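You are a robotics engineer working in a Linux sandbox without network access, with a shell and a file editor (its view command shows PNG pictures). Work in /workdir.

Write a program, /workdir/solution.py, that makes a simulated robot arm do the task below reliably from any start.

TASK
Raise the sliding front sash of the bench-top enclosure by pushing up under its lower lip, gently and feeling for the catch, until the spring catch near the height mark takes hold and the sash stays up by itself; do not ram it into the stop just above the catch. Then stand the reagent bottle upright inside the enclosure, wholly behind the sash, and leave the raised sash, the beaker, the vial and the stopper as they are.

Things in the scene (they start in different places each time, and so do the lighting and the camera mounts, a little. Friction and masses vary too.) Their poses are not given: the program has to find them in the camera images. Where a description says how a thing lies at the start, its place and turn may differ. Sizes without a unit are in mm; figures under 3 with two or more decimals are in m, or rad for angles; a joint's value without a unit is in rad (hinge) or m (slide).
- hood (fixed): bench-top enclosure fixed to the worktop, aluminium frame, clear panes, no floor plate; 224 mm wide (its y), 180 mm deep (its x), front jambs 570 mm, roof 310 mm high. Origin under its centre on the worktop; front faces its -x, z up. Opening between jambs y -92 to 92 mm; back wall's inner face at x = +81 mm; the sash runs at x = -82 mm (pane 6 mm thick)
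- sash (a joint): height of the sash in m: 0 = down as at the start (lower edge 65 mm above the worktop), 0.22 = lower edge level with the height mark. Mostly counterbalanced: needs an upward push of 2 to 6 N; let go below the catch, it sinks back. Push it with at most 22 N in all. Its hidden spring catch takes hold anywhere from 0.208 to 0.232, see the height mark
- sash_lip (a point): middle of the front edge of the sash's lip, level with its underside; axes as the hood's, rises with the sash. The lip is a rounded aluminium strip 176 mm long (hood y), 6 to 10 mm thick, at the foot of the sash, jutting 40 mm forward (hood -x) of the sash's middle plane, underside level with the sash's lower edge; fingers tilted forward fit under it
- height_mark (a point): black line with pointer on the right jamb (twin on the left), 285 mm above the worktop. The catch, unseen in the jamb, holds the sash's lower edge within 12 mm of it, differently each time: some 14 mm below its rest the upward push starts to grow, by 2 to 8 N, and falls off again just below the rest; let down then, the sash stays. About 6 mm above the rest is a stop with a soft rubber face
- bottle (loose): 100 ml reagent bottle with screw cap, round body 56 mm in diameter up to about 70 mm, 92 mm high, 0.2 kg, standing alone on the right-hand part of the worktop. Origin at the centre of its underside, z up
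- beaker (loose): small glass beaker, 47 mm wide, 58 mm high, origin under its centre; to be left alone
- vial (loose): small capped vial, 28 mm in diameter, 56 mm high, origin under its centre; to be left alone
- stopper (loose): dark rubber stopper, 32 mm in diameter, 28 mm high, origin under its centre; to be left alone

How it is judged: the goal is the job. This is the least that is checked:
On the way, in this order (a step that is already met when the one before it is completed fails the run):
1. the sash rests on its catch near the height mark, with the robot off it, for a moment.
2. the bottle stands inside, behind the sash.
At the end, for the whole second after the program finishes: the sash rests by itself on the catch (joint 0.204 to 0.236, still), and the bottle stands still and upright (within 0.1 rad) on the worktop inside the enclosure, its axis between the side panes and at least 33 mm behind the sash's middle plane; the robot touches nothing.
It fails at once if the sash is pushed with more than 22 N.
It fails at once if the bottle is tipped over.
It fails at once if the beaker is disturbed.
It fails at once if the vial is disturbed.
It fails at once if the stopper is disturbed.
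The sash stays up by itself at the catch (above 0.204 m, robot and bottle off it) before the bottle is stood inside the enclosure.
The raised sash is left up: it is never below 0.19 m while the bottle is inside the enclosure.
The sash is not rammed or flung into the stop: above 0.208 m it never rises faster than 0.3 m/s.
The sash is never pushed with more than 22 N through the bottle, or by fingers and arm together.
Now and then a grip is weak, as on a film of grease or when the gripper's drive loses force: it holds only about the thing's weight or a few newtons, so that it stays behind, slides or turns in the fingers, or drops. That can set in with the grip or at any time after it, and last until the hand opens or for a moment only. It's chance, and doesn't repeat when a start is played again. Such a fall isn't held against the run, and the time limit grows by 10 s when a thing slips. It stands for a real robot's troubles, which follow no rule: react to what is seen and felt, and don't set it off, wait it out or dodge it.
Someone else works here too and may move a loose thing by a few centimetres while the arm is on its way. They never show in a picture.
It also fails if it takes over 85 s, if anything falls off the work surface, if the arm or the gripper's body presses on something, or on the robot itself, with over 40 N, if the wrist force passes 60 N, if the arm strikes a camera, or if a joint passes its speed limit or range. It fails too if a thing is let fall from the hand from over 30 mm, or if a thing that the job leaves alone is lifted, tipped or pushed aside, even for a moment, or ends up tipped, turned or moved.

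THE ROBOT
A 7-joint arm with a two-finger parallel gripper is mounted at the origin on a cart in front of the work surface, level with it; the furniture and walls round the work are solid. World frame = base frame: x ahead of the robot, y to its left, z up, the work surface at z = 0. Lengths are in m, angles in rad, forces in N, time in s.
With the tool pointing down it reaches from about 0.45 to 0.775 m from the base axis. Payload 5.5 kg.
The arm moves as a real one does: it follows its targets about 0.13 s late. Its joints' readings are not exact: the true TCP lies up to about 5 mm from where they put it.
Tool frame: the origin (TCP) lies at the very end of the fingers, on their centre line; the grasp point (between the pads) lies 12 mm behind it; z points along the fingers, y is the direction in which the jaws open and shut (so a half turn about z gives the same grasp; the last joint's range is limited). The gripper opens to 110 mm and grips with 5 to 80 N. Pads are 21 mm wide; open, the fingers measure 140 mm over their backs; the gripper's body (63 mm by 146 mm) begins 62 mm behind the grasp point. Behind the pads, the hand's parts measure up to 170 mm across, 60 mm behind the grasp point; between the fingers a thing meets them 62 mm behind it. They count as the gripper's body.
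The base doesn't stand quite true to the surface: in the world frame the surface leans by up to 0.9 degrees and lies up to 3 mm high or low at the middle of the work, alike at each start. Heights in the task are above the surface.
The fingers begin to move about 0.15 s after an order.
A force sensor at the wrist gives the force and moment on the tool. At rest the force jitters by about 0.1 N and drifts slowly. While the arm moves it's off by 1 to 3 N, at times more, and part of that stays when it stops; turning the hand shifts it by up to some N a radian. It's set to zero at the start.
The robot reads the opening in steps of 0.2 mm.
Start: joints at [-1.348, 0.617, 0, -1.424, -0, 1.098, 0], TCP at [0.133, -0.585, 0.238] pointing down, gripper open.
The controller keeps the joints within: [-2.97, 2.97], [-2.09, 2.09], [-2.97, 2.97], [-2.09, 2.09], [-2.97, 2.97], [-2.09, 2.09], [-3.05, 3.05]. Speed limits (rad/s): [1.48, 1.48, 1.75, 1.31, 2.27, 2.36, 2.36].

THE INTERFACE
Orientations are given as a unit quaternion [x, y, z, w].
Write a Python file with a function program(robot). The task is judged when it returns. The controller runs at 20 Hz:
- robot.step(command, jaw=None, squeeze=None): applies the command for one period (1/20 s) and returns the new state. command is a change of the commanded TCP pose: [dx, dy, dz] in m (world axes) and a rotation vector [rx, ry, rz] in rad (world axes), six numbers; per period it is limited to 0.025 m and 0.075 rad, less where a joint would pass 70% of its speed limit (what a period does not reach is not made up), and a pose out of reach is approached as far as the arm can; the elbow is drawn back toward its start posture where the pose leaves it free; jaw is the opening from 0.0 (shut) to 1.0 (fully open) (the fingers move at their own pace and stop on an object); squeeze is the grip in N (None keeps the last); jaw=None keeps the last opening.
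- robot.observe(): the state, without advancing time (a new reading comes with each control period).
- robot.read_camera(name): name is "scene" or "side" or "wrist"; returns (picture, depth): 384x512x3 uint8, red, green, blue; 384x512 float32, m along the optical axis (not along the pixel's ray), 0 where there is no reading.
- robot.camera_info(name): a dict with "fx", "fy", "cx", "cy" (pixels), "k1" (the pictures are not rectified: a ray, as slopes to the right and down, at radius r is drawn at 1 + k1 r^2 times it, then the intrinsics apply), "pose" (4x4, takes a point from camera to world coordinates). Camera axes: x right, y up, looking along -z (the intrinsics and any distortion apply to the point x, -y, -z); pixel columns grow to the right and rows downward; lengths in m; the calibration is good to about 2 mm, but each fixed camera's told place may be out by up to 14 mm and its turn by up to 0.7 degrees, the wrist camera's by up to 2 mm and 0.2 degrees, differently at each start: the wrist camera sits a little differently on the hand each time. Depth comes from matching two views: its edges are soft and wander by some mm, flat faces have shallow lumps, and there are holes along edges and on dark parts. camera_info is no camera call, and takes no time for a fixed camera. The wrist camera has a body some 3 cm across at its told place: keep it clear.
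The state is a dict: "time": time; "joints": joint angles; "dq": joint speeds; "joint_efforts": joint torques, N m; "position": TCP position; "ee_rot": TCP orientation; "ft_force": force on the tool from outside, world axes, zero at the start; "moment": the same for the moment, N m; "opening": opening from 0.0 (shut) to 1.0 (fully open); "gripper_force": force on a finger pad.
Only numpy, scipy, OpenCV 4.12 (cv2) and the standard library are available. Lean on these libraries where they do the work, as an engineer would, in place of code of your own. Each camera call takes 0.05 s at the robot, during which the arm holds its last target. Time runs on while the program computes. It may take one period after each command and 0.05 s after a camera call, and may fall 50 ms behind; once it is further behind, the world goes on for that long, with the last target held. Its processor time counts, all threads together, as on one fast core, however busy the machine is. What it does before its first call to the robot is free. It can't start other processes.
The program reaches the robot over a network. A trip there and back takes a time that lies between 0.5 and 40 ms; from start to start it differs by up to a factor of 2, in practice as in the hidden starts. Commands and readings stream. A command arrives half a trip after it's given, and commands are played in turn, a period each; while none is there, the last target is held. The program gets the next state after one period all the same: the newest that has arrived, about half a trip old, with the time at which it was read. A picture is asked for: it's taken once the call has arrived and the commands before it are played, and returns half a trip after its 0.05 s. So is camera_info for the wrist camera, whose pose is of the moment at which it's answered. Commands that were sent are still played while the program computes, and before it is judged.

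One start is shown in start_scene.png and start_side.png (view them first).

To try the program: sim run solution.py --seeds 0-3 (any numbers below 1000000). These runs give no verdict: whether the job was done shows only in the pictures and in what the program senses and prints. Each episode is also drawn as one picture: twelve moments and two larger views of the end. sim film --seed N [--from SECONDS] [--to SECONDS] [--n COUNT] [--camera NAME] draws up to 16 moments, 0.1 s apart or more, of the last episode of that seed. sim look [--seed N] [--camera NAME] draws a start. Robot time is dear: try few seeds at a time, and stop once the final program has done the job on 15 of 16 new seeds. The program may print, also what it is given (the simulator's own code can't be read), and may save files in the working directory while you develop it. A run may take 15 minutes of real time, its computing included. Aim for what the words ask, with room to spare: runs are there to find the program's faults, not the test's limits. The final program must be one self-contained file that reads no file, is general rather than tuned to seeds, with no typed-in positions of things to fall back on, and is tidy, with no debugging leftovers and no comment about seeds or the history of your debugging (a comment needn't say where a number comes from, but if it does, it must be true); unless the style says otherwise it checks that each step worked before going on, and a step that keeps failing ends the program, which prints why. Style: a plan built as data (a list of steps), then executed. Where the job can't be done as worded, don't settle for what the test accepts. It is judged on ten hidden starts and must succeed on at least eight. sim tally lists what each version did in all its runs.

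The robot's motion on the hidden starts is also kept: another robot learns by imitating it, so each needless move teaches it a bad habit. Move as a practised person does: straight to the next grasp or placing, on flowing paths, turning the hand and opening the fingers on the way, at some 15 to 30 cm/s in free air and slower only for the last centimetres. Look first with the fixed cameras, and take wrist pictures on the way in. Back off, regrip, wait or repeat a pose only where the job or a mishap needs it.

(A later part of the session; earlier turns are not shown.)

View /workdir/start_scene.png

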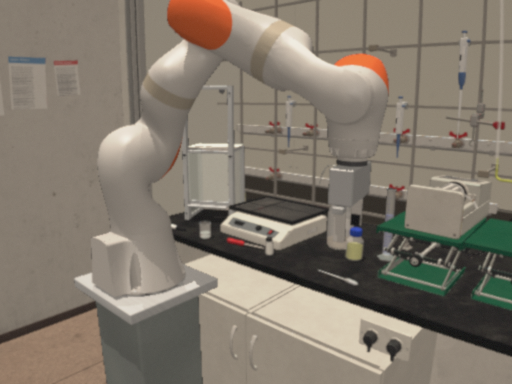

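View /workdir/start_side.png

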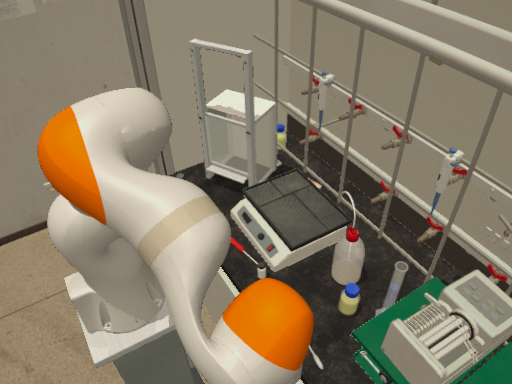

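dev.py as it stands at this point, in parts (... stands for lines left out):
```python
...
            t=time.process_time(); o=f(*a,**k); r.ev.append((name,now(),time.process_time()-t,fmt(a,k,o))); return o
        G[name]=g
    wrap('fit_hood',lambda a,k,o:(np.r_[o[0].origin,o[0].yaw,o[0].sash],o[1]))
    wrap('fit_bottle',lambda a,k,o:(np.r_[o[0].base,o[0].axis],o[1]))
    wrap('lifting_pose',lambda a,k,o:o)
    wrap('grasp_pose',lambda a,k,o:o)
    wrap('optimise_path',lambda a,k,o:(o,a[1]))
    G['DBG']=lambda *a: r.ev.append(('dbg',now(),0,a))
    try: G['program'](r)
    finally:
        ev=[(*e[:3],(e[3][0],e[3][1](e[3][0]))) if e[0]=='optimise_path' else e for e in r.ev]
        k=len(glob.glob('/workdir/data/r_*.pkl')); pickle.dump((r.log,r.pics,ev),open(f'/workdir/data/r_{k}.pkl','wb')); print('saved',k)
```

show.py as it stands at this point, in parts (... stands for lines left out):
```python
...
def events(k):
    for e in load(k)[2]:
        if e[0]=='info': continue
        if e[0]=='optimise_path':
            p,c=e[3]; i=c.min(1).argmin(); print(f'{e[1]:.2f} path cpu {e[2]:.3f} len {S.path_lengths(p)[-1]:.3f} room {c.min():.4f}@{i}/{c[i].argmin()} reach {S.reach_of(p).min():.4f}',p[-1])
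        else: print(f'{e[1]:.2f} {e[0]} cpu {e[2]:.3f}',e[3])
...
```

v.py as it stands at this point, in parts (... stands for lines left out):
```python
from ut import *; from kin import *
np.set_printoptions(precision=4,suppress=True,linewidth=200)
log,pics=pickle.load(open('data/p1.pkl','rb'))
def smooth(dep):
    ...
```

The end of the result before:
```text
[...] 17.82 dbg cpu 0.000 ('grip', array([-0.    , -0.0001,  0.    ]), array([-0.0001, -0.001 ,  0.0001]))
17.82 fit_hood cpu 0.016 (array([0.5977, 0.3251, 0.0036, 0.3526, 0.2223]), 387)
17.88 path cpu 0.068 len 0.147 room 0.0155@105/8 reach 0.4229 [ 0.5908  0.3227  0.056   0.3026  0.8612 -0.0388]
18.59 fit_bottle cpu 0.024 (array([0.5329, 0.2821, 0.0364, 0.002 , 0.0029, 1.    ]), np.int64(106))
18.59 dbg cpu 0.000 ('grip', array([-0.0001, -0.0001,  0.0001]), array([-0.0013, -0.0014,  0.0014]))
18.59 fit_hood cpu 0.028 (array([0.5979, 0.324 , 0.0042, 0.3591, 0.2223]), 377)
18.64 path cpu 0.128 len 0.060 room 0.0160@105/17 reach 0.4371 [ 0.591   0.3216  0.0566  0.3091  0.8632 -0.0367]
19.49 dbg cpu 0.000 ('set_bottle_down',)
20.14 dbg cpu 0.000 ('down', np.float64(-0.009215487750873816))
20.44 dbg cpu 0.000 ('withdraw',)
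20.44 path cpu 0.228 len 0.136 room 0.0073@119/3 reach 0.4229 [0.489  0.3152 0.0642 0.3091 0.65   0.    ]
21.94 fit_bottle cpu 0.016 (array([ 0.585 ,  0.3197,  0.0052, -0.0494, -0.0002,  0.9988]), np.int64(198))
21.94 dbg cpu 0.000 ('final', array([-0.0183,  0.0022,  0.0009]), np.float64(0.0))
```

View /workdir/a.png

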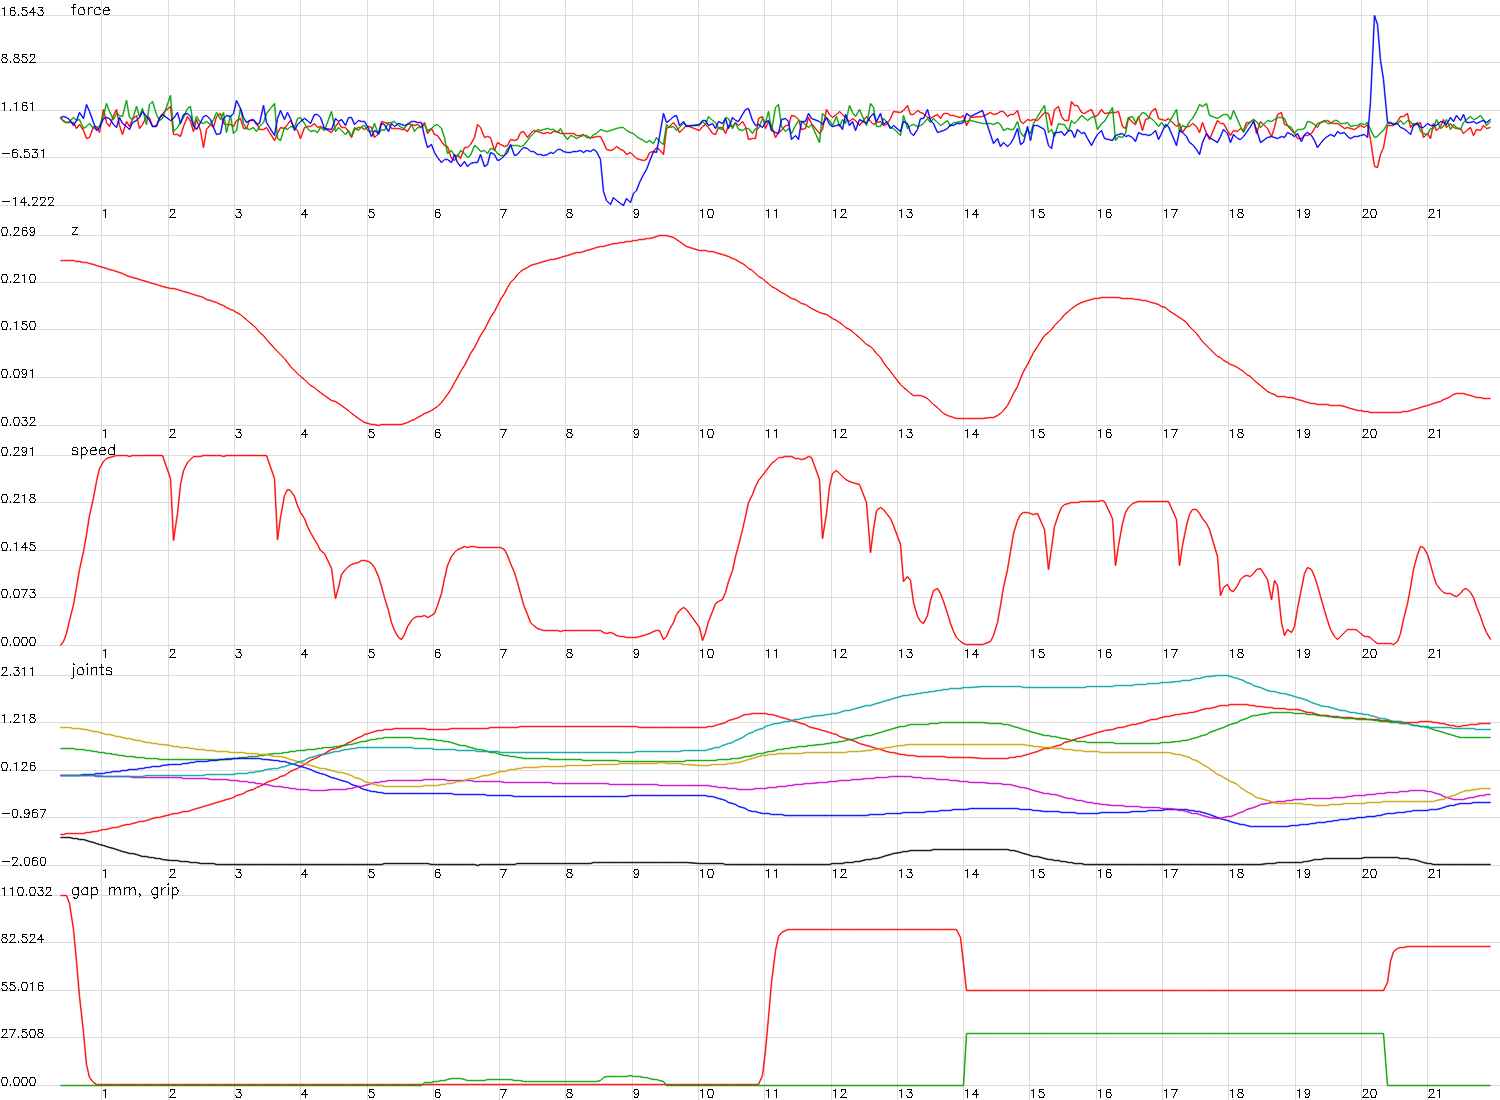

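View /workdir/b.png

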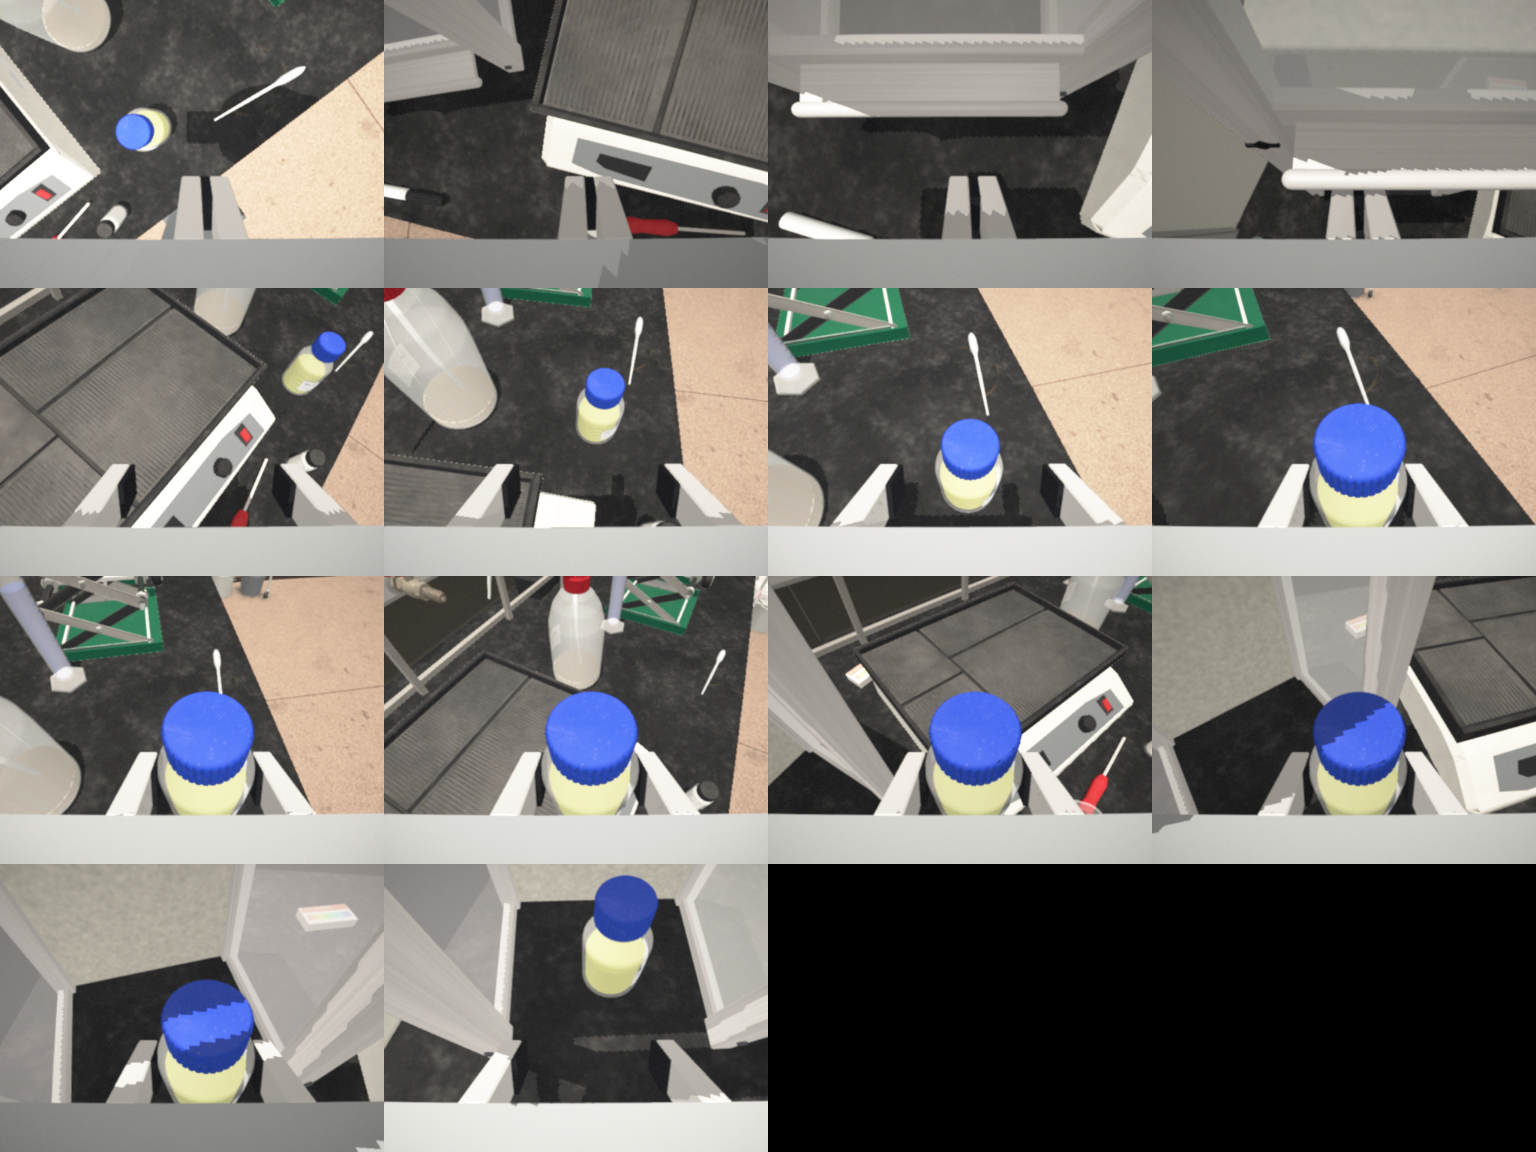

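```bash
cd /workdir; python3 - <<'E'
s=open('base.py').read()
s=s.replace('''        bend = np.r_[0, np.linalg.norm(np.diff(tangents, axis=0), axis=1) / steps[1:], 0]
''','''        ahead, behind = (tangents[np.searchsorted(lengths, lengths + shift).clip(0, len(steps) - 1)] for shift in (0.012, -0.012))
        bend = np.linalg.norm(ahead - behind, axis=1) / 0.024
''')
s=s.replace("room=None, end_speed=0.0):","room):").replace('''        if room is not None:
            limit = np.minimum(limit, np.interp(room, [0.006, 0.024], [0.08, FREE_SPEED]))
        limit[-1] = end_speed''','''        limit = np.minimum(limit, np.interp(room, [0.006, 0.024], [0.09, FREE_SPEED]))
        limit[-1] = 0.0''').replace("self.speed, self.heading = end_speed, None","self.speed, self.heading = 0.0, None")
s=s.replace("0.87, 0.050, 30.0","0.87, 0.053, 30.0").replace("HOVER = 0.010 ","HOVER = 0.009 ")
s=s.replace('''    def hold(self, periods):''','''    def stop(self):
        """Take back what the arm has not yet done."""
        self.speed, self.heading = 0.0, None
        pose = measured_pose(self.state)
        pose[YAW] += 2 * np.pi * round((self.pose[YAW] - pose[YAW]) / (2 * np.pi))
        self.send(self.pose + (pose - self.pose) * min(1, 0.02 / (np.linalg.norm(pose[:3] - self.pose[:3]) + 1e-9)))

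    def brake(self):
        """Come to rest along the present heading."""
        while self.heading is not None and self.speed > 0.06:
            self.speed -= 0.06
            self.send(self.pose + self.heading * self.speed * DT)
        self.hold(1)

    def move_jaw(self, gap, squeeze=None):
        """Start the fingers toward that gap and wait until they are there or have stopped."""
        self.jaw, self.squeeze = gap / MAX_GAP, squeeze or self.squeeze
        for period in range(30):
            before = self.gap
            self.hold(1)
            if abs(self.gap - gap) < 0.01 or (period > 4 and abs(self.gap - before) < 0.0005):
                return

    def hold(self, periods):''')
s=s.replace('''def resampled(''','''def retargeted(path, goal):
    """The path, eased over to a new end."""
    share = path_lengths(path)
    share /= share[-1]
    return path + (share ** 2 * (3 - 2 * share))[:, None] * (goal - path[-1])


def arc(start, goal, cruise):
    """A rough path round the base between two poses, rising to the cruising height if it is long."""
    share = np.linspace(0, 1, 24)
    path = start + share[:, None] * (goal - start)
    ends = np.array([start, goal])
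    bearing = np.interp(share, [0, 1], np.arctan2(ends[:, 1], ends[:, 0]))
    radius = np.interp(share, [0, 1], np.hypot(ends[:, 0], ends[:, 1]))
    path[:, 0], path[:, 1] = radius * np.cos(bearing), radius * np.sin(bearing)
    cruise = min(cruise, ends[:, 2].min() + 0.6 * np.linalg.norm(goal[:2] - start[:2]))
    path[:, 2] = np.maximum(path[:, 2], np.interp(share, [0, 0.25, 0.75, 1], [start[2], cruise, cruise, goal[2]]))
    return path


def side_of(pose):
    """+1 if the hand points well to the left of straight out from the base, else -1."""
    return 1 if pose[YAW] > np.arctan2(pose[1], pose[0]) + 0.3 else -1


def resampled(''')
s=s.replace('''    return best, support(best)
''','''    return best if support(best) > 40 and np.mean(np.abs(best.distance(cap)) < 0.003) > 0.7 else None


def find_bottle(view, expected):
    """The bottle in a wrist view, or None; the cap nearest to the expected one is tried first."""
    for cap in sorted(find_caps(view), key=lambda cap: np.linalg.norm(cap.mean(0) - expected.top))[:2]:
        bottle = fit_bottle(view, cap, expected.axis)
        if bottle is not None:
            return bottle
    return None
''').replace("Fit the bottle's shape to a close view around a cap; returns it with the number of points that agree.","Fit the bottle's shape to a close view around a cap; None if it does not fit.")
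s=s.replace("from dataclasses import dataclass\n","from collections import Counter\nfrom dataclasses import dataclass\nfrom typing import Callable\n")
open('base.py','w').write(s)
E
cat > job.py <<'E'


# ---------------------------------------------------------------- the job

class Job:
    """What is known of the scene, and the steps that work on it."""

    def __init__(self, robot):
        self.robot, self.arm = robot, Arm(robot)
        self.rays = {}
        self.clutter = Clutter()
        self.hood = None
        self.bottle = None          # where it stands, or stood before it was picked up
        self.grip = None            # while it is held, the bottle in tool axes
        self.entry_side = -1
        self.lip_level = None       # the TCP's height when the fingers touch the lip of the shut sash
        self.free_force = None      # the sensor's reading just before that touch

    # -- seeing

    def fixed_views(self):
        for name in ("side", "scene"):
            picture, depth = self.robot.read_camera(name)
            info = self.robot.camera_info(name)
            if name not in self.rays:
                self.rays[name] = pixel_rays(info, depth.shape)
            yield levelled(make_view(picture, depth, self.rays[name], info["pose"]))

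    def note_clutter(self, points, pad=0.0):
        points = points[(points[:, 2] > 0.015 + pad / 2) & (points[:, 2] < 0.55) & (np.hypot(*points[:, :2].T) < 0.85)]
        points = thinned(points, 0.008 + 0.4 * pad, 2)
        local = self.hood.local(points)
        keep = (np.abs(local[:, :2]) > [0.09 + 2 * pad, 0.122 + 2 * pad]).any(1) & (self.hood.distance(points) > 0.015 + 2 * pad)
        if self.bottle is not None and self.grip is None:
            keep &= self.bottle.distance(points) > 0.012 + 2 * pad
        self.clutter.add(points[keep], pad)

    def see_hood(self, view):
        hood, support = fit_hood(view, self.hood, (0.01, 0.005, 0.003, 0.002))
        if support > 100:
            self.hood = hood
        return support > 100

    def see_sash(self, view):
        """Measure the sash's height by the top of its lip; a lip that is out of sight has sunk."""
        local = self.hood.local(view.points)
        lip = (np.abs(local[:, 0] - LIP_X - 0.021) < 0.007) & (np.abs(local[:, 1]) < 0.07) & (local[:, 2] > 0.05)
        self.hood.sash = max(np.median(local[lip, 2]) - LIP_Z - 0.006, 0.0) if lip.sum() > 30 else 0.0

    def see_bottle(self, view):
        bottle = find_bottle(view, self.bottle)
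        if bottle is not None:
            self.bottle = Bottle(bottle.top - BOTTLE_HEIGHT * UP, UP) if bottle.lean < 0.25 else bottle
            self.clutter.remove(self.bottle.distance(self.clutter.points) < 0.012 + 2 * self.clutter.pads)
        return bottle is not None

    def spot_bottle(self, views):
        """Place the bottle roughly, by its cap in the fixed cameras' views."""
        caps = [cap for view in views for cap in find_caps(view) if cap[:, 2].max() < 0.24]
        if caps:
            top = np.median(max(caps, key=len), axis=0)
            self.bottle = Bottle(np.r_[top[:2], max(top[2] - BOTTLE_HEIGHT, 0)], UP)
        return bool(caps)

    def see_grip(self, view):
        """Check the held bottle in a wrist view; True if it has moved in the fingers."""
        bottle = find_bottle(view, self.grip.from_tool(view.hand))
        grip = None if bottle is None else bottle.to_tool(view.hand)
        if grip is None or grip.distance(-PAD_BACK * UP) > 0 or self.arm.gap < 0.02:
            self.grip, self.bottle = None, bottle or self.bottle
            raise Failure("the bottle has slipped out of the hand")
        DBG('grip', grip.top - self.grip.top, grip.axis - self.grip.axis)
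        moved = np.linalg.norm(grip.top - self.grip.top) > 0.0025
        if moved:
            self.grip = grip
        return moved

    def bottle_is_placed(self):
        x, y, z = self.hood.local(self.bottle.base)
        return self.bottle.lean < 0.1 and SASH_X + 0.04 < x < 0.06 and abs(y) < 0.07 and abs(z) < 0.01

    # -- moving

    def clearance(self, gap, bottle=None):
        return Clearance(hand_spheres(gap, self.grip), self.hood, self.clutter, bottle)

    def travel(self, aim, first_path, speed, keep=(), looks=(), see=None, watch=None):
        """Go to aim(previous goal) -> (goal, clearance) along first_path(goal, clearance).

        At each distance from the end in looks a wrist view goes to see(); if that reports news,
        the rest of the path is adjusted. watch(distance left) is called every period.
        """
        arm, looks = self.arm, list(looks)
        goal, clearance = aim(None)
        path = first_path(goal, clearance)
        steps = arm.follow(path, speed, checked_room(path, clearance))
        shot, news, calm = None, False, arm.force
        while (step := next(steps, None)) is not None:
            rest, left = step
            if np.linalg.norm(arm.force - calm) > BUMP_FORCE:
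                back = -0.002 * arm.heading
                arm.stop()
                for _ in range(6):
                    arm.send(arm.pose + back)
                raise Failure("the hand bumped into something")
            if watch:
                watch(left)
            if news and left > 0.004:
                news = False
                goal, clearance = aim(goal)
                path = retargeted(resampled(rest, 60), goal)
                if not is_comfortable(path, clearance):
                    path = optimise_path(path, clearance, arm.heading, keep, effort=8)
                steps = arm.follow(path, speed, checked_room(path, clearance))
            elif shot:
                news, shot = see(arm.develop(shot), left), None
            elif looks and left < looks[0]:
                looks = [distance for distance in looks if distance < left]
                shot = arm.snap()

    def slide(self, speed):
        """One period up or down under the lip, giving way sideways so that the fingers don't wedge."""
        force = self.arm.force - self.free_force
        sideways = np.linalg.norm(force[:2]) + 1e-9
        give = 3e-5 * force[:2] * max(0.0, 1 - (1.0 + 0.2 * abs(force[2])) / sideways)
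        self.arm.send(self.arm.pose + np.r_[give, speed * DT, 0, 0, 0])
        return self.arm.force - self.free_force

    def lower_fingers(self, height, top_speed):
        """Go down until the fingers are where they would carry the sash at that height."""
        speed = 0.0
        while (left := self.arm.pose[2] - self.lip_level - height) > 0:
            speed = min(speed + 0.025, top_speed, 0.02 + np.sqrt(0.5 * left))
            self.slide(-speed)

    # -- steps

    def survey(self):
        views, hand = [], self.arm.pose[:2]
        for view in self.fixed_views():
            along = np.clip(view.points[:, :2] @ hand / (hand @ hand), 0, 1)
            views.append(view.part(np.linalg.norm(view.points[:, :2] - along[:, None] * hand, axis=1) > 0.19))
        for view in views:
            self.hood, support = find_hood(view)
            if support > 200:
                break
        else:
            raise Failure("the enclosure is not to be seen")
        self.spot_bottle(views)
        for view in views:
            self.note_clutter(view.points, pad=0.01)

    def reach_under_lip(self):
        arm = self.arm
        arm.jaw, arm.squeeze = 0.0, 15.0

        def aim(previous):
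            clearance = self.clearance(0, self.bottle)
            return lifting_pose(self.hood, clearance, previous), clearance

        def first_path(goal, clearance):
            # The hand turns early and tilts late, so that its camera sees the enclosure in good time.
            guess = arc(arm.pose, goal, 0.19)
            share = np.linspace(0, 1, len(guess))
            guess[:, YAW] = np.interp(share, [0, 0.85], [arm.pose[YAW], goal[YAW]])
            guess[:, TILT:] = arm.pose[TILT:] + share[:, None] ** 2.5 * (goal - arm.pose)[TILT:]
            return optimise_path(guess, clearance, keep=[YAW])

        def see(view, left):
            found = self.see_hood(view)
            if left > 0.5 and self.bottle is not None:
                self.see_bottle(view)
            self.note_clutter(view.points)
            return found

        self.travel(aim, first_path, FREE_SPEED, looks=(0.68, 0.25, 0.1), see=see)

    def lift_sash(self):
        """Push the sash up briskly to just below where the catch can begin."""
        arm = self.arm
        arm.hold(1)
        self.free_force, start = arm.force, arm.pose[2]
        self.lip_level, searching, speed = start + 0.013, True, 0.0
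        while (left := FEEL_FROM - (arm.pose[2] - self.lip_level)) > 0:
            speed = min(speed + 0.025, 0.05 if searching else LIFT_SPEED, np.sqrt(FEEL_SPEED ** 2 + 0.6 * left))
            force, height = self.slide(speed), arm.state["position"][2]
            if searching and height > start + 0.005 and force[2] < -2.0:
                self.lip_level, searching = height - 0.001, False
            searching &= height < start + 0.02
            if np.linalg.norm(force) > MAX_PUSH:
                arm.stop()
                raise Failure("the sash is stuck")
        DBG('touch', self.lip_level - start)

    def feel_for_catch(self):
        """Creep up until the push has grown and fallen off again; a firm resistance ends it too."""
        arm, pushes, end = self.arm, [0.0], CATCH_HIGH + 0.012
        onset, plain, peak = None, 0.0, 0.0
        while (height := arm.state["position"][2] - self.lip_level) < end:
            force = self.slide(np.interp(pushes[-1], [8, 13], [FEEL_SPEED, 0.009]))
            if np.linalg.norm(force) > MAX_PUSH:
                break
            pushes.append(-force[2])
            if len(pushes) < 8:
                continue
            if onset is None:
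                plain = np.median(pushes[3:])
            extra = np.mean(pushes[-3:]) - plain
            peak = max(peak, extra)
            if onset is None:
                onset = height if extra > 1.0 else None
            elif extra < 0.3 * peak and height - onset < 0.005:
                onset, peak = None, 0.0
            elif extra < 0.3 * peak:
                end = min(end, height + 0.0015)
        DBG('catch', onset, height, peak, plain)
        arm.send(np.r_[arm.pose[:2], arm.state["position"][2], arm.pose[3:]])

    def catch_sash(self):
        """Feel for the catch, take the fingers down, and see that the sash stays."""
        for _ in range(2):
            self.feel_for_catch()
            self.lower_fingers(self.arm.pose[2] - self.lip_level - 0.016, 0.07)
            view = self.arm.look()
            self.see_sash(view)
            over_fingers = self.hood.sash - (view.hand[2] - self.lip_level)
            DBG('sash', self.hood.sash, over_fingers)
            if self.hood.sash > CATCH_LOW - 0.006 and over_fingers > 0.005:
                return
            if over_fingers < -0.015:
                break
            self.lower_fingers(FEEL_FROM, 0.07)
        raise Failure("the sash did not stay up")

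    def reach_for_bottle(self):
        arm, start, sightings = self.arm, self.arm.pose.copy(), []
        if self.bottle is None or self.bottle.lean > 0.25:
            raise Failure("the bottle is not to be seen standing")

        def aim(previous):
            goal = grasp_pose(self.bottle, self.clearance(GRASP_GAP), previous)
            return goal, self.clearance(GRASP_GAP, self.bottle)

        def first_path(goal, clearance):
            guess = arc(start, goal, 0.2)
            share = np.linspace(0, 1, len(guess))
            if self.hood.distance(start[:3]) < 0.03:
                guess[:, :3] -= np.outer(np.interp(share, [0, 0.1, 0.4], [0, 0.05, 0]), self.hood.axes[:, 0])
            if side_of(goal) == side_of(start):
                guess[1:-1] = swung(guess[1:-1], side_of(goal))
            else:
                guess[:, TILT:] *= np.interp(share, [0, 0.3, 0.5, 1], [1, 0.3, 0.3, 1])[:, None]
            return optimise_path(guess, clearance)

        def see(view, left):
            sightings.append(self.see_bottle(view))
            if not sightings[-1] and left < 0.1 or self.bottle.lean > 0.25:
                raise Failure("the bottle is not standing where it was")
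            self.note_clutter(view.points)
            return sightings[-1]

        def open_when_clear(left):
            if np.linalg.norm(arm.pose[:3] - start[:3]) > 0.1 or left < 0.2:
                arm.jaw = GRASP_GAP / MAX_GAP

        self.travel(aim, first_path, FREE_SPEED, looks=(0.32, 0.15, 0.05), see=see, watch=open_when_clear)

    def grasp_bottle(self):
        arm = self.arm
        arm.move_jaw(0.0, SQUEEZE)
        if abs(arm.gap - BOTTLE_WIDTH) > 0.008:
            raise Failure("the fingers missed the bottle")
        self.grip = self.bottle.to_tool(arm.pose)
        self.grip.base[1] = 0.0     # the fingers centre it

    def carry_bottle_in(self):
        arm, start, gap = self.arm, self.arm.pose.copy(), self.arm.gap
        keep, rising = [TILT, LEAN], np.r_[UP, 0, 0, 0]

        def aim(previous):
            clearance = self.clearance(BOTTLE_WIDTH)
            return placing_pose(self.grip, self.hood, clearance, previous), clearance

        def first_path(goal, clearance):
            options = []
            for side in (side_of(start), -side_of(start)):
                door = np.r_[self.hood.world([-0.15, 0.02 * side - 0.03, 0.11]), goal[3:]]
                if np.linalg.norm(goal[:3] - start[:3]) < 0.17:
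                    door = goal + 0.01 * rising
                guess = np.vstack([arc(start, door, 0.18), goal])
                if side == side_of(start):
                    guess[1:-1] = swung(guess[1:-1], side)
                else:
                    guess[:-1, YAW] = np.linspace(start[YAW], swung([door], side)[0, YAW], len(guess) - 1)
                path = optimise_path(guess, clearance, rising, keep)
                options.append((clearance(path).min(), side, path))
                if is_comfortable(path, clearance):
                    break
            _, self.entry_side, path = max(options)
            return path

        def see(view, left):
            slipped = self.see_grip(view)
            if slipped:
                arm.squeeze = FIRM_SQUEEZE
                if np.linalg.norm(arm.pose[:2] - start[:2]) < min(0.15, left / 3):
                    raise Failure("the bottle is slipping in the fingers")
            view = view.part(self.grip.from_tool(view.hand).distance(view.points) > 0.012)
            found = self.see_hood(view)
            self.note_clutter(view.points)
            if found and (box_distance(self.hood.local(view.points), DOORWAY) < 0).sum() > 200:
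                raise Failure("the way into the enclosure is blocked")
            return found or slipped

        lifted = False

        def feel(left):
            nonlocal gap, lifted
            lift_off = not lifted and arm.pose[2] > start[2] + 0.025
            if lift_off or abs(arm.gap - gap) > 0.002:
                gap, lifted = arm.gap, True
                see(arm.look(), left)

        self.travel(aim, first_path, CARRY_SPEED, keep, (0.5, 0.2, 0.06), see, feel)

    def set_bottle_down(self):
        """Lower the bottle until the worktop takes it, and let go."""
        arm = self.arm
        arm.hold(1)
        calm, start = arm.force, arm.pose[2]
        while arm.force[2] - calm[2] < 2.5:
            gone = start - arm.pose[2]
            if gone > HOVER + 0.006:
                break       # a loose grip slides instead of pressing
            arm.rise(-DT * np.interp(gone, [HOVER - 0.006, HOVER - 0.003], [0.03, 0.008]))
        DBG('down', arm.state["position"][2] - start, arm.force - calm)
        if arm.force[2] - calm[2] < 1.0:
            self.see_grip(arm.look())
            if self.grip.from_tool(arm.pose).base[2] > self.hood.origin[2] + 0.004:
                raise Failure("the worktop was not felt")
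        arm.stop()
        self.bottle, self.grip = self.grip.from_tool(arm.pose), None
        arm.move_jaw(RELEASE_GAP)
        if arm.gap < BOTTLE_WIDTH + 0.01:
            raise Failure("the fingers do not open")

    def withdraw(self):
        start, clearance = self.arm.pose, self.clearance(RELEASE_GAP, self.bottle)
        self.travel(lambda _: (parking_pose(start, self.entry_side, self.hood, clearance), clearance),
                    lambda goal, _: optimise_path([start, goal], clearance), CARRY_SPEED)

    def check_result(self):
        self.arm.hold(1)
        if not (self.see_bottle(self.arm.look()) and self.bottle_is_placed()):
            raise Failure("the bottle is not seen standing inside")
        DBG('final', self.hood.local(self.bottle.base))

    # -- recoveries; one may return the step to go on with

    def look_at_hood_again(self):
        view = self.arm.look()
        self.see_sash(view)
        self.see_hood(view)
        self.note_clutter(view.points)

    def let_sash_down(self):
        """If the sash rides on the fingers, take it down gently."""
        self.see_sash(self.arm.look())
        if abs(self.hood.sash - (self.arm.pose[2] - self.lip_level)) < 0.015:
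            self.lower_fingers(-0.012, 0.1)
        self.look_at_hood_again()

    def put_bottle_back(self):
        """Stand the held bottle where it was picked up, or near to the worktop's same spot."""
        start, clearance = self.arm.pose, self.clearance(BOTTLE_WIDTH)
        goal = standing_pose(self.grip, self.bottle.base + HOVER * UP, start, clearance)
        self.travel(lambda _: (goal, clearance),
                    lambda *_: optimise_path(arc(start, goal, 0.18), clearance, keep=[TILT, LEAN]), CARRY_SPEED)
        self.set_bottle_down()

    def regain_bottle(self):
        """After a slip or a miss: free the hand and find out where the bottle is."""
        arm = self.arm
        if self.grip is not None:
            self.put_bottle_back()
        arm.move_jaw(RELEASE_GAP if self.hood.distance(arm.pose[:3]) < 0.1 else GRASP_GAP)
        for attempt in range(4):
            before = self.bottle
            seen = before is not None and self.see_bottle(arm.look())
            if not seen and not self.spot_bottle(self.fixed_views()):
                raise Failure("the bottle is not to be seen")
            if before is None or np.linalg.norm(self.bottle.top - before.top) < (0.004 if seen else 0.02):
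                break
            arm.hold(3)     # it may still be rolling
        return "withdraw" if self.bottle_is_placed() else None


@dataclass
class Step:
    name: str
    action: Callable
    recovery: Callable = None   # done when the action fails
    resume_at: str = None       # the step to go on with after that; by default this one


PLAN = [
    Step("survey", Job.survey),
    Step("reach under the lip", Job.reach_under_lip, Job.look_at_hood_again),
    Step("lift the sash", Job.lift_sash, Job.let_sash_down, "reach under the lip"),
    Step("catch the sash", Job.catch_sash, Job.let_sash_down, "reach under the lip"),
    Step("reach for the bottle", Job.reach_for_bottle, Job.regain_bottle),
    Step("grasp the bottle", Job.grasp_bottle, Job.regain_bottle, "reach for the bottle"),
    Step("carry the bottle in", Job.carry_bottle_in, Job.regain_bottle, "reach for the bottle"),
    Step("set the bottle down", Job.set_bottle_down, Job.regain_bottle, "reach for the bottle"),
    Step("withdraw", Job.withdraw),
    Step("check the result", Job.check_result, Job.regain_bottle, "reach for the bottle"),
]
MAX_FAILURES = 4    # of any one step


def program(robot):
    job, failures, index = Job(robot), Counter(), 0
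    names = [step.name for step in PLAN]
    while index < len(PLAN):
        step = PLAN[index]
        DBG(step.name)
        try:
            step.action(job)
            index += 1
        except Failure as failure:
            print(f"{step.name}: {failure}")
            DBG('FAIL', str(failure))
            job.arm.brake()
            failures[step.name] += 1
            if failures[step.name] >= MAX_FAILURES:
                print(f"Giving up: '{step.name}' keeps failing.")
                return
            try:
                resume_at = step.recovery(job) if step.recovery else None
            except Failure as second:
                print(f"recovering: {second}")
                job.arm.brake()
                resume_at = None
            index = names.index(resume_at or step.resume_at or step.name)
    print("Done: the sash is on its catch and the bottle stands inside.")
E
python3 - <<'E'
s=open('/workdir/base.py').read()
s=s.replace("def grasp_pose(bottle, hood, clearance","def grasp_pose(bottle, clearance")
s=s.replace('''    hand: np.ndarray = None     # for a wrist picture, the hand's pose
''','''    hand: np.ndarray = None     # for a wrist picture, the hand's pose

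    def part(self, mask):
        return View(self.points[mask], self.colours[mask], self.eye, self.hand)
''')
s=s.replace('''        return View(view.points[~own], view.colours[~own], view.eye, pose)''','''        view.hand = pose
        return view.part(~own)''')
s=s.replace('''def swung(''','''def is_comfortable(path, clearance):
    """Whether the path is in reach and nowhere tight, its ends apart."""
    room = clearance(path)
    return (room > np.minimum(0.012, np.minimum(room[0], room[-1]) - 0.001)).all() and reach_of(path).min() > MIN_REACH - 0.003


def checked_room(path, clearance):
    """The least room at each point of a path that can be driven."""
    room = clearance(path)
    if (room < np.minimum(0.001, room[0] - 0.004)).any() or reach_of(path).min() < MIN_REACH - 0.008:
        raise Failure("there is no clear path in reach")
    return room.min(1)


def swung(''')
s=s.replace('''def placing_pose(''','''def standing_pose(grip, base, start, clearance):
    """The pose nearest to the start in which the gripped bottle stands upright on a point."""
    poses = standing_poses(grip, base, np.arctan2(base[1], base[0]) + np.arange(-1.7, 1.71, 0.05))
    return best_pose(poses, 40 * np.minimum(reach_of(poses) - MIN_REACH, 0), clearance, 0.012, start)


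def placing_pose(''')
s=s.replace('''CATCH_LOW, CATCH_HIGH = 0.208, 0.232
''','''CATCH_LOW, CATCH_HIGH = 0.208, 0.232
DOORWAY = np.array([[(-0.125, -0.075, 0.04), (-0.075, 0.075, 0.25)]])    # a box that the raised sash leaves empty
''')
s=s.replace("GRASP_TILT, GRASP_HEIGHT, SQUEEZE = 0.87, 0.053, 30.0","BUMP_FORCE = 12.0\nGRASP_TILT, GRASP_HEIGHT = 0.87, 0.053\nSQUEEZE, FIRM_SQUEEZE = 30.0, 70.0")
open('/workdir/base.py','w').write(s)
s=open('/workdir/dev.py').read()
s=s.replace("lambda a,k,o:(np.r_[o[0].base,o[0].axis],o[1])","lambda a,k,o:o and np.r_[o.base,o.axis]").replace("wrap('optimise_path',lambda a,k,o:(o,a[1]))","wrap('optimise_path',lambda a,k,o:len(o)); wrap('checked_room',lambda a,k,o:(a[0],a[1](a[0])))")
s=s.replace("ev=[(*e[:3],(e[3][0],e[3][1](e[3][0]))) if e[0]=='optimise_path' else e for e in r.ev]","ev=r.ev")
open('/workdir/dev.py','w').write(s)
s=open('/workdir/show.py').read()
s=s.replace("if e[0]=='optimise_path':","if e[0] in('optimise_path','lifting_pose','grasp_pose'): continue\n        if e[0]=='checked_room':").replace("np.set_printoptions(","np.set_printoptions(legacy='1.25',")
open('/workdir/show.py','w').write(s)
E
cat > brief.py <<'E'
from show import *
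for k in sys.argv[1:]:
    log,pics,ev=load(k); print('== run',k)
    g=lambda n:np.array([l[2][n] for l in log]); t=g('time'); F=np.linalg.norm(g('ft_force'),axis=1); q=g('joints')
    marks=[(e[1],e[3][0]) for e in ev if e[0]=='dbg' and len(e[3])==1]+[(t[-1]+.01,'')]
    for (a,n),(b,_) in zip(marks,marks[1:]):
        m=(t>a)&(t<=b)
        if not m.any(): continue
        E=[e for e in ev if e[0]!='info' and a<=e[1]<b]; P=[e[3] for e in E if e[0]=='checked_room']
        o=f'{a:5.1f} {n:22s} F {F[m].max():4.1f} q4 {abs(q[m,3]).max():.3f} q5 {abs(q[m,4]).max():.2f} q7 {abs(q[m,6]).max():.2f}'
        if P: o+=' room '+' '.join(f'{c[:,6:].min()*1e3:.0f}/{c[:,6:].min(0).argmin()+6}' for p,c in P)+' end '+str(P[-1][0][-1].round(3))
        print(o)
    for e in ev:
        if e[0]=='dbg' and len(e[3])>1 and (e[3][0]!='grip' or np.linalg.norm(e[3][1])>.0015): print('     ',round(e[1],2),*[np.round(x,4) if not isinstance(x,(str,type(None))) else x for x in e[3]])
    H=[e[3] for e in ev if e[0]=='fit_hood' and e[3][1]>100]; print('      hood',*[h[0][:4].round(3) for h in H])
    B=[e[3] for e in ev if e[0]=='fit_bottle']; print('      bottle',*[b if b is None else b[:3].round(3) for b in B[:4]])
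E
cat base.py job.py > solution.py; sim run dev.py --seeds 1-4; python3 brief.py 4 5 6 7
```

```text
seed 1: ran (29.02 s, 1.19 s of it while the program computed)
  peaks (forces smoothed over 0.04 s; joint_speed as a share of its limit): {'wrist_N': 23.01, 'joint_speed': 0.54}
  printed:
    reach for the bottle: the bottle is not standing where it was
    reach for the bottle: there is no clear path in reach
    carry the bottle in: the bottle is slipping in the fingers
    carry the bottle in: the bottle is slipping in the fingers
    carry the bottle in: the bottle is slipping in the fingers
    carry the bottle in: the bottle is slipping in the fingers
    Giving up: 'carry the bottle in' keeps failing.
    saved 6
seed 2: ran (22.24 s, 0.54 s of it while the program computed)
  peaks (forces smoothed over 0.04 s; joint_speed as a share of its limit): {'wrist_N': 17.38, 'joint_speed': 0.58}; upsets: ['bottle was moved 19 mm at 11.7 s']
  printed:
    Done: the sash is on its catch and the bottle stands inside.
    saved 5
seed 3: ran (38.71 s, 1.47 s of it while the program computed)
  peaks (forces smoothed over 0.04 s; joint_speed as a share of its limit): {'wrist_N': 43.43, 'joint_speed': 0.69}; upsets: ['bottle was moved 25 mm at 1.6 s']
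  printed:
    carry the bottle in: the hand bumped into something
    recovering: the hand bumped into something
    reach for the bottle: there is no clear path in reach
    Done: the sash is on its catch and the bottle stands inside.
    saved 7
seed 4: ran (22.31 s, 0.66 s of it while the program computed)
  peaks (forces smoothed over 0.04 s; joint_speed as a share of its limit): {'wrist_N': 16.58, 'joint_speed': 0.59}
  printed:
    Done: the sash is on its catch and the bottle stands inside.
    saved 4
seed 1 drawn, picture: /workdir/pics/film_22_1.png
seed 2 drawn, picture: /workdir/pics/film_22_2.png
seed 3 drawn, picture: /workdir/pics/film_22_3.png
seed 4 drawn, picture: /workdir/pics/film_22_4.png
4 run
== run 4
  0.0 reach under the lip    F  5.0 q4 2.062 q5 0.52 q7 0.73 room 28/7 29/6 29/6 end [0.496 0.325 0.032 0.376 0.64  0.   ]
  5.2 lift the sash          F  9.2 q4 2.044 q5 0.32 q7 0.73
  7.1 catch the sash         F 12.7 q4 2.020 q5 0.32 q7 0.60
  9.7 reach for the bottle   F  3.6 q4 2.058 q5 0.31 q7 1.67 room 18/12 20/23 20/23 end [ 0.458 -0.319  0.041 -1.644  0.87   0.   ]
 13.3 grasp the bottle       F  2.1 q4 1.823 q5 0.02 q7 1.71
 13.7 carry the bottle in    F  5.5 q4 2.058 q5 0.53 q7 1.80 room 15/8 15/8 16/8 end [ 0.607  0.338  0.059  0.383  0.87  -0.   ]
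 18.4 set the bottle down    F 18.3 q4 1.851 q5 0.50 q7 1.40
 19.6 withdraw               F  3.4 q4 2.056 q5 0.27 q7 0.89 room 17/9 end [0.505 0.33  0.065 0.383 0.75  0.   ]
 20.8 check the result       F  0.6 q4 2.055 q5 0.20 q7 0.74
      7.09 touch 0.0107
      9.39 catch 0.2134 0.2258 7.4429 5.0767
      9.74 sash 0.2275 0.0114
      15.75 grip [-0.0003  0.0001 -0.0015] [ 0.0185 -0.0046 -0.0213]
      19.28 down -0.0098 [-2.6326 -2.4395 10.9072]
      20.83 final [-0.0194  0.0003  0.0003]
      hood [0.603 0.34  0.    0.382] [0.607 0.346 0.002 0.397] [0.611 0.344 0.003 0.376] [0.613 0.341 0.003 0.369] [0.614 0.341 0.005 0.383]
      bottle [ 0.459 -0.311 -0.003] [ 0.458 -0.312 -0.005] [ 0.459 -0.312 -0.004] [ 0.46 -0.31  0.01]
== run 5
  0.0 reach under the lip    F  4.6 q4 2.060 q5 0.53 q7 0.73 room 28/6 24/26 20/26 end [0.503 0.28  0.028 0.375 0.556 0.   ]
  5.1 lift the sash          F 10.3 q4 2.048 q5 0.44 q7 0.71
  7.0 catch the sash         F 13.2 q4 2.015 q5 0.39 q7 0.53
  8.9 reach for the bottle   F  3.7 q4 2.058 q5 0.32 q7 1.34 room 20/21 20/21 end [ 0.487 -0.283  0.039  0.262  0.87   0.   ]
 12.9 grasp the bottle       F  2.6 q4 1.953 q5 0.20 q7 1.35
 13.3 carry the bottle in    F  6.4 q4 2.064 q5 0.48 q7 1.35 room 13/11 14/11 13/11 15/11 end [0.603 0.323 0.057 0.375 0.87  0.   ]
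 18.5 set the bottle down    F 19.0 q4 1.884 q5 0.48 q7 0.66
 19.6 withdraw               F  2.2 q4 2.055 q5 0.40 q7 0.31 room 17/11 end [0.5   0.315 0.063 0.375 0.65  0.   ]
 20.8 check the result       F  1.0 q4 2.041 q5 0.41 q7 0.16
      7.02 touch 0.0155
      8.52 catch 0.1981 0.2111 7.4427 3.5495
      8.87 sash 0.2133 0.012
      15.78 grip [-0.0004 -0.0011 -0.001 ] [ 0.0124 -0.031  -0.0137]
      17.34 grip [-0.0004 -0.0011 -0.001 ] [ 0.0115 -0.0316 -0.0126]
      19.31 down -0.0089 [-5.0894 -2.1003 13.5744]
      20.87 final [-0.0177 -0.0004  0.0016]
      hood [0.616 0.329 0.    0.368] [0.61  0.323 0.001 0.351] [0.609 0.321 0.001 0.375] [ 0.61   0.32  -0.     0.346] [0.609 0.325 0.001 0.385] [0.609 0.326 0.003 0.375]
      bottle [ 0.465 -0.271 -0.003] [ 0.478 -0.282 -0.006] [ 0.48  -0.282  0.009] [0.518 0.054 0.153]
== run 6
  0.0 reach under the lip    F  5.8 q4 2.058 q5 0.48 q7 0.19 room 24/14 17/14 end [0.508 0.295 0.032 0.686 0.612 0.   ]
  4.9 lift the sash          F 10.4 q4 2.047 q5 0.45 q7 0.20
  6.8 catch the sash         F 13.6 q4 2.019 q5 0.40 q7 0.14
  9.5 reach for the bottle   F  4.8 q4 2.050 q5 0.12 q7 0.85 room 16/25 end [ 0.523 -0.309  0.044 -0.14   0.87   0.   ]
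 12.7 reach for the bottle   F  2.8 q4 2.056 q5 0.40 q7 0.85 room 14/19 end [ 0.503 -0.341  0.045 -1.385  0.87   0.   ]
 14.1 reach for the bottle   F  3.4 q4 2.057 q5 0.39 q7 0.60 room 20/21 20/21 20/21 end [ 0.521 -0.311  0.042 -0.144  0.87   0.   ]
 16.1 grasp the bottle       F  2.3 q4 2.021 q5 0.34 q7 0.60
 16.4 carry the bottle in    F 22.0 q4 2.044 q5 0.48 q7 0.62 room 15/11 31/27 end [ 0.52  -0.311  0.049 -0.094  0.848 -0.066]
 18.7 reach for the bottle   F  2.1 q4 2.008 q5 0.47 q7 0.63 room 18/21 20/21 end [ 0.519 -0.308  0.042 -0.092  0.87   0.   ]
 19.3 grasp the bottle       F  2.5 q4 2.012 q5 0.40 q7 0.63
 19.7 carry the bottle in    F 23.3 q4 2.037 q5 0.52 q7 0.67 room 15/11 32/27 end [ 0.518 -0.308  0.051 -0.042  0.852 -0.067]
 22.4 reach for the bottle   F  3.0 q4 2.017 q5 0.50 q7 0.68 room 19/21 20/21 end [ 0.517 -0.306  0.042 -0.091  0.87   0.   ]
 23.1 grasp the bottle       F  2.1 q4 2.019 q5 0.37 q7 0.68
 23.5 carry the bottle in    F 26.1 q4 2.043 q5 0.46 q7 0.70 room 15/11 33/27 end [ 0.515 -0.307  0.051 -0.041  0.845 -0.054]
 26.2 reach for the bottle   F  2.5 q4 2.005 q5 0.45 q7 0.71 room 18/21 20/21 end [ 0.514 -0.302  0.042 -0.039  0.87   0.   ]
 26.8 grasp the bottle       F  2.7 q4 2.011 q5 0.41 q7 0.71
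 27.1 carry the bottle in    F  4.0 q4 2.033 q5 0.41 q7 0.71 room 14/11 end [0.591 0.363 0.057 0.686 0.87  0.   ]
      6.82 touch 0.0132
      9.17 catch 0.2145 0.2263 7.8744 5.1914
      9.52 sash 0.2279 0.0113
      12.13 FAIL the bottle is not standing where it was
      13.83 FAIL there is no clear path in reach
      16.77 grip [-0.0005  0.0041 -0.0011] [ 0.0141  0.0439 -0.0149]
      16.77 FAIL the bottle is slipping in the fingers
      18.19 down -0.0077 [-3.8222  0.823  11.7472]
      20.08 grip [-0.0001  0.004  -0.0001] [ 0.0116  0.044  -0.012 ]
      20.08 FAIL the bottle is slipping in the fingers
      21.66 down -0.0089 [-3.6021  2.7613 13.3839]
      23.9 grip [-0.0001  0.0035  0.    ] [ 0.0166  0.036  -0.0182]
      23.9 FAIL the bottle is slipping in the fingers
      25.47 down -0.0089 [-5.5183  1.6081 15.2331]
      27.49 grip [-0.0002  0.0044  0.0001] [ 0.0133  0.0503 -0.0135]
      27.49 FAIL the bottle is slipping in the fingers
      hood [0.602 0.357 0.    0.66 ] [0.596 0.367 0.003 0.686]
      bottle [ 0.516 -0.31  -0.001] [ 0.622 -0.276  0.11 ] None None
== run 7
  0.0 reach under the lip    F  4.8 q4 2.059 q5 1.68 q7 2.32 room 21/7 18/26 end [0.453 0.296 0.034 0.54  0.696 0.56 ]
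  5.4 lift the sash          F 11.9 q4 2.062 q5 1.69 q7 2.33
  7.2 catch the sash         F 14.3 q4 2.056 q5 1.30 q7 1.70
  9.5 reach for the bottle   F  4.7 q4 2.059 q5 1.86 q7 2.97 room 20/26 20/19 19/11 20/11 end [ 0.507 -0.337  0.042 -1.277  0.87   0.   ]
 13.2 grasp the bottle       F  1.9 q4 1.889 q5 1.77 q7 2.93
 13.6 carry the bottle in    F 15.0 q4 2.063 q5 2.31 q7 2.98 room 13/8 6/8 18/18 end [ 0.514 -0.329  0.051 -0.077  0.87  -0.   ]
 20.2 reach for the bottle   F 17.0 q4 2.063 q5 2.66 q7 3.02 room 23/13 end [ 0.511 -0.335  0.051 -0.827  0.87  -0.   ]
 25.0 reach for the bottle   F  2.3 q4 2.055 q5 2.62 q7 2.88 room 18/11 17/19 17/19 17/19 end [ 0.51  -0.331  0.043 -1.265  0.87   0.   ]
 26.7 grasp the bottle       F  1.3 q4 1.894 q5 1.91 q7 2.71
 27.0 carry the bottle in    F  5.8 q4 2.058 q5 2.91 q7 2.72 room 8/9 15/11 15/14 end [0.559 0.326 0.059 0.552 0.87  0.   ]
 34.4 set the bottle down    F 13.4 q4 1.991 q5 2.66 q7 1.68
 35.5 withdraw               F  2.6 q4 2.056 q5 2.66 q7 1.70 room 16/11 end [0.46  0.3   0.065 1.052 0.55  0.   ]
 37.2 check the result       F  0.7 q4 2.048 q5 1.84 q7 0.96
      7.22 touch 0.0106
      9.12 catch 0.2048 0.217 7.9131 5.3493
      9.47 sash 0.2197 0.0125
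      16.21 grip [-0.0004 -0.0004 -0.0014] [ 0.0229 -0.0166 -0.026 ]
      18.23 FAIL the hand bumped into something
      20.18 FAIL there is no clear path in reach
      24.52 down -0.0089 [-2.1521  2.0988 12.566 ]
      27.59 grip [-0.0003 -0.0007  0.0017] [ 0.0175 -0.0232 -0.0198]
      31.12 grip [-0.0003 -0.0008  0.0019] [ 0.0157 -0.0267 -0.0176]
      32.58 grip [-0.0004 -0.0006  0.0019] [ 0.0142 -0.0218 -0.0161]
      33.8 grip [-0.0004 -0.0005  0.0019] [ 0.0179 -0.0226 -0.0202]
      35.15 down -0.0079 [-1.6895 -1.342   9.1542]
      37.27 final [-0.0141  0.001   0.0004]
      hood [0.578 0.32  0.004 0.528] [0.576 0.311 0.002 0.54 ] [0.576 0.311 0.005 0.54 ] [0.566 0.33  0.003 0.565] [0.565 0.33  0.005 0.552]
      bottle [ 0.506 -0.332 -0.001] [ 0.508 -0.331 -0.005] [ 0.506 -0.332 -0.004] [ 0.506 -0.332 -0.003]
```

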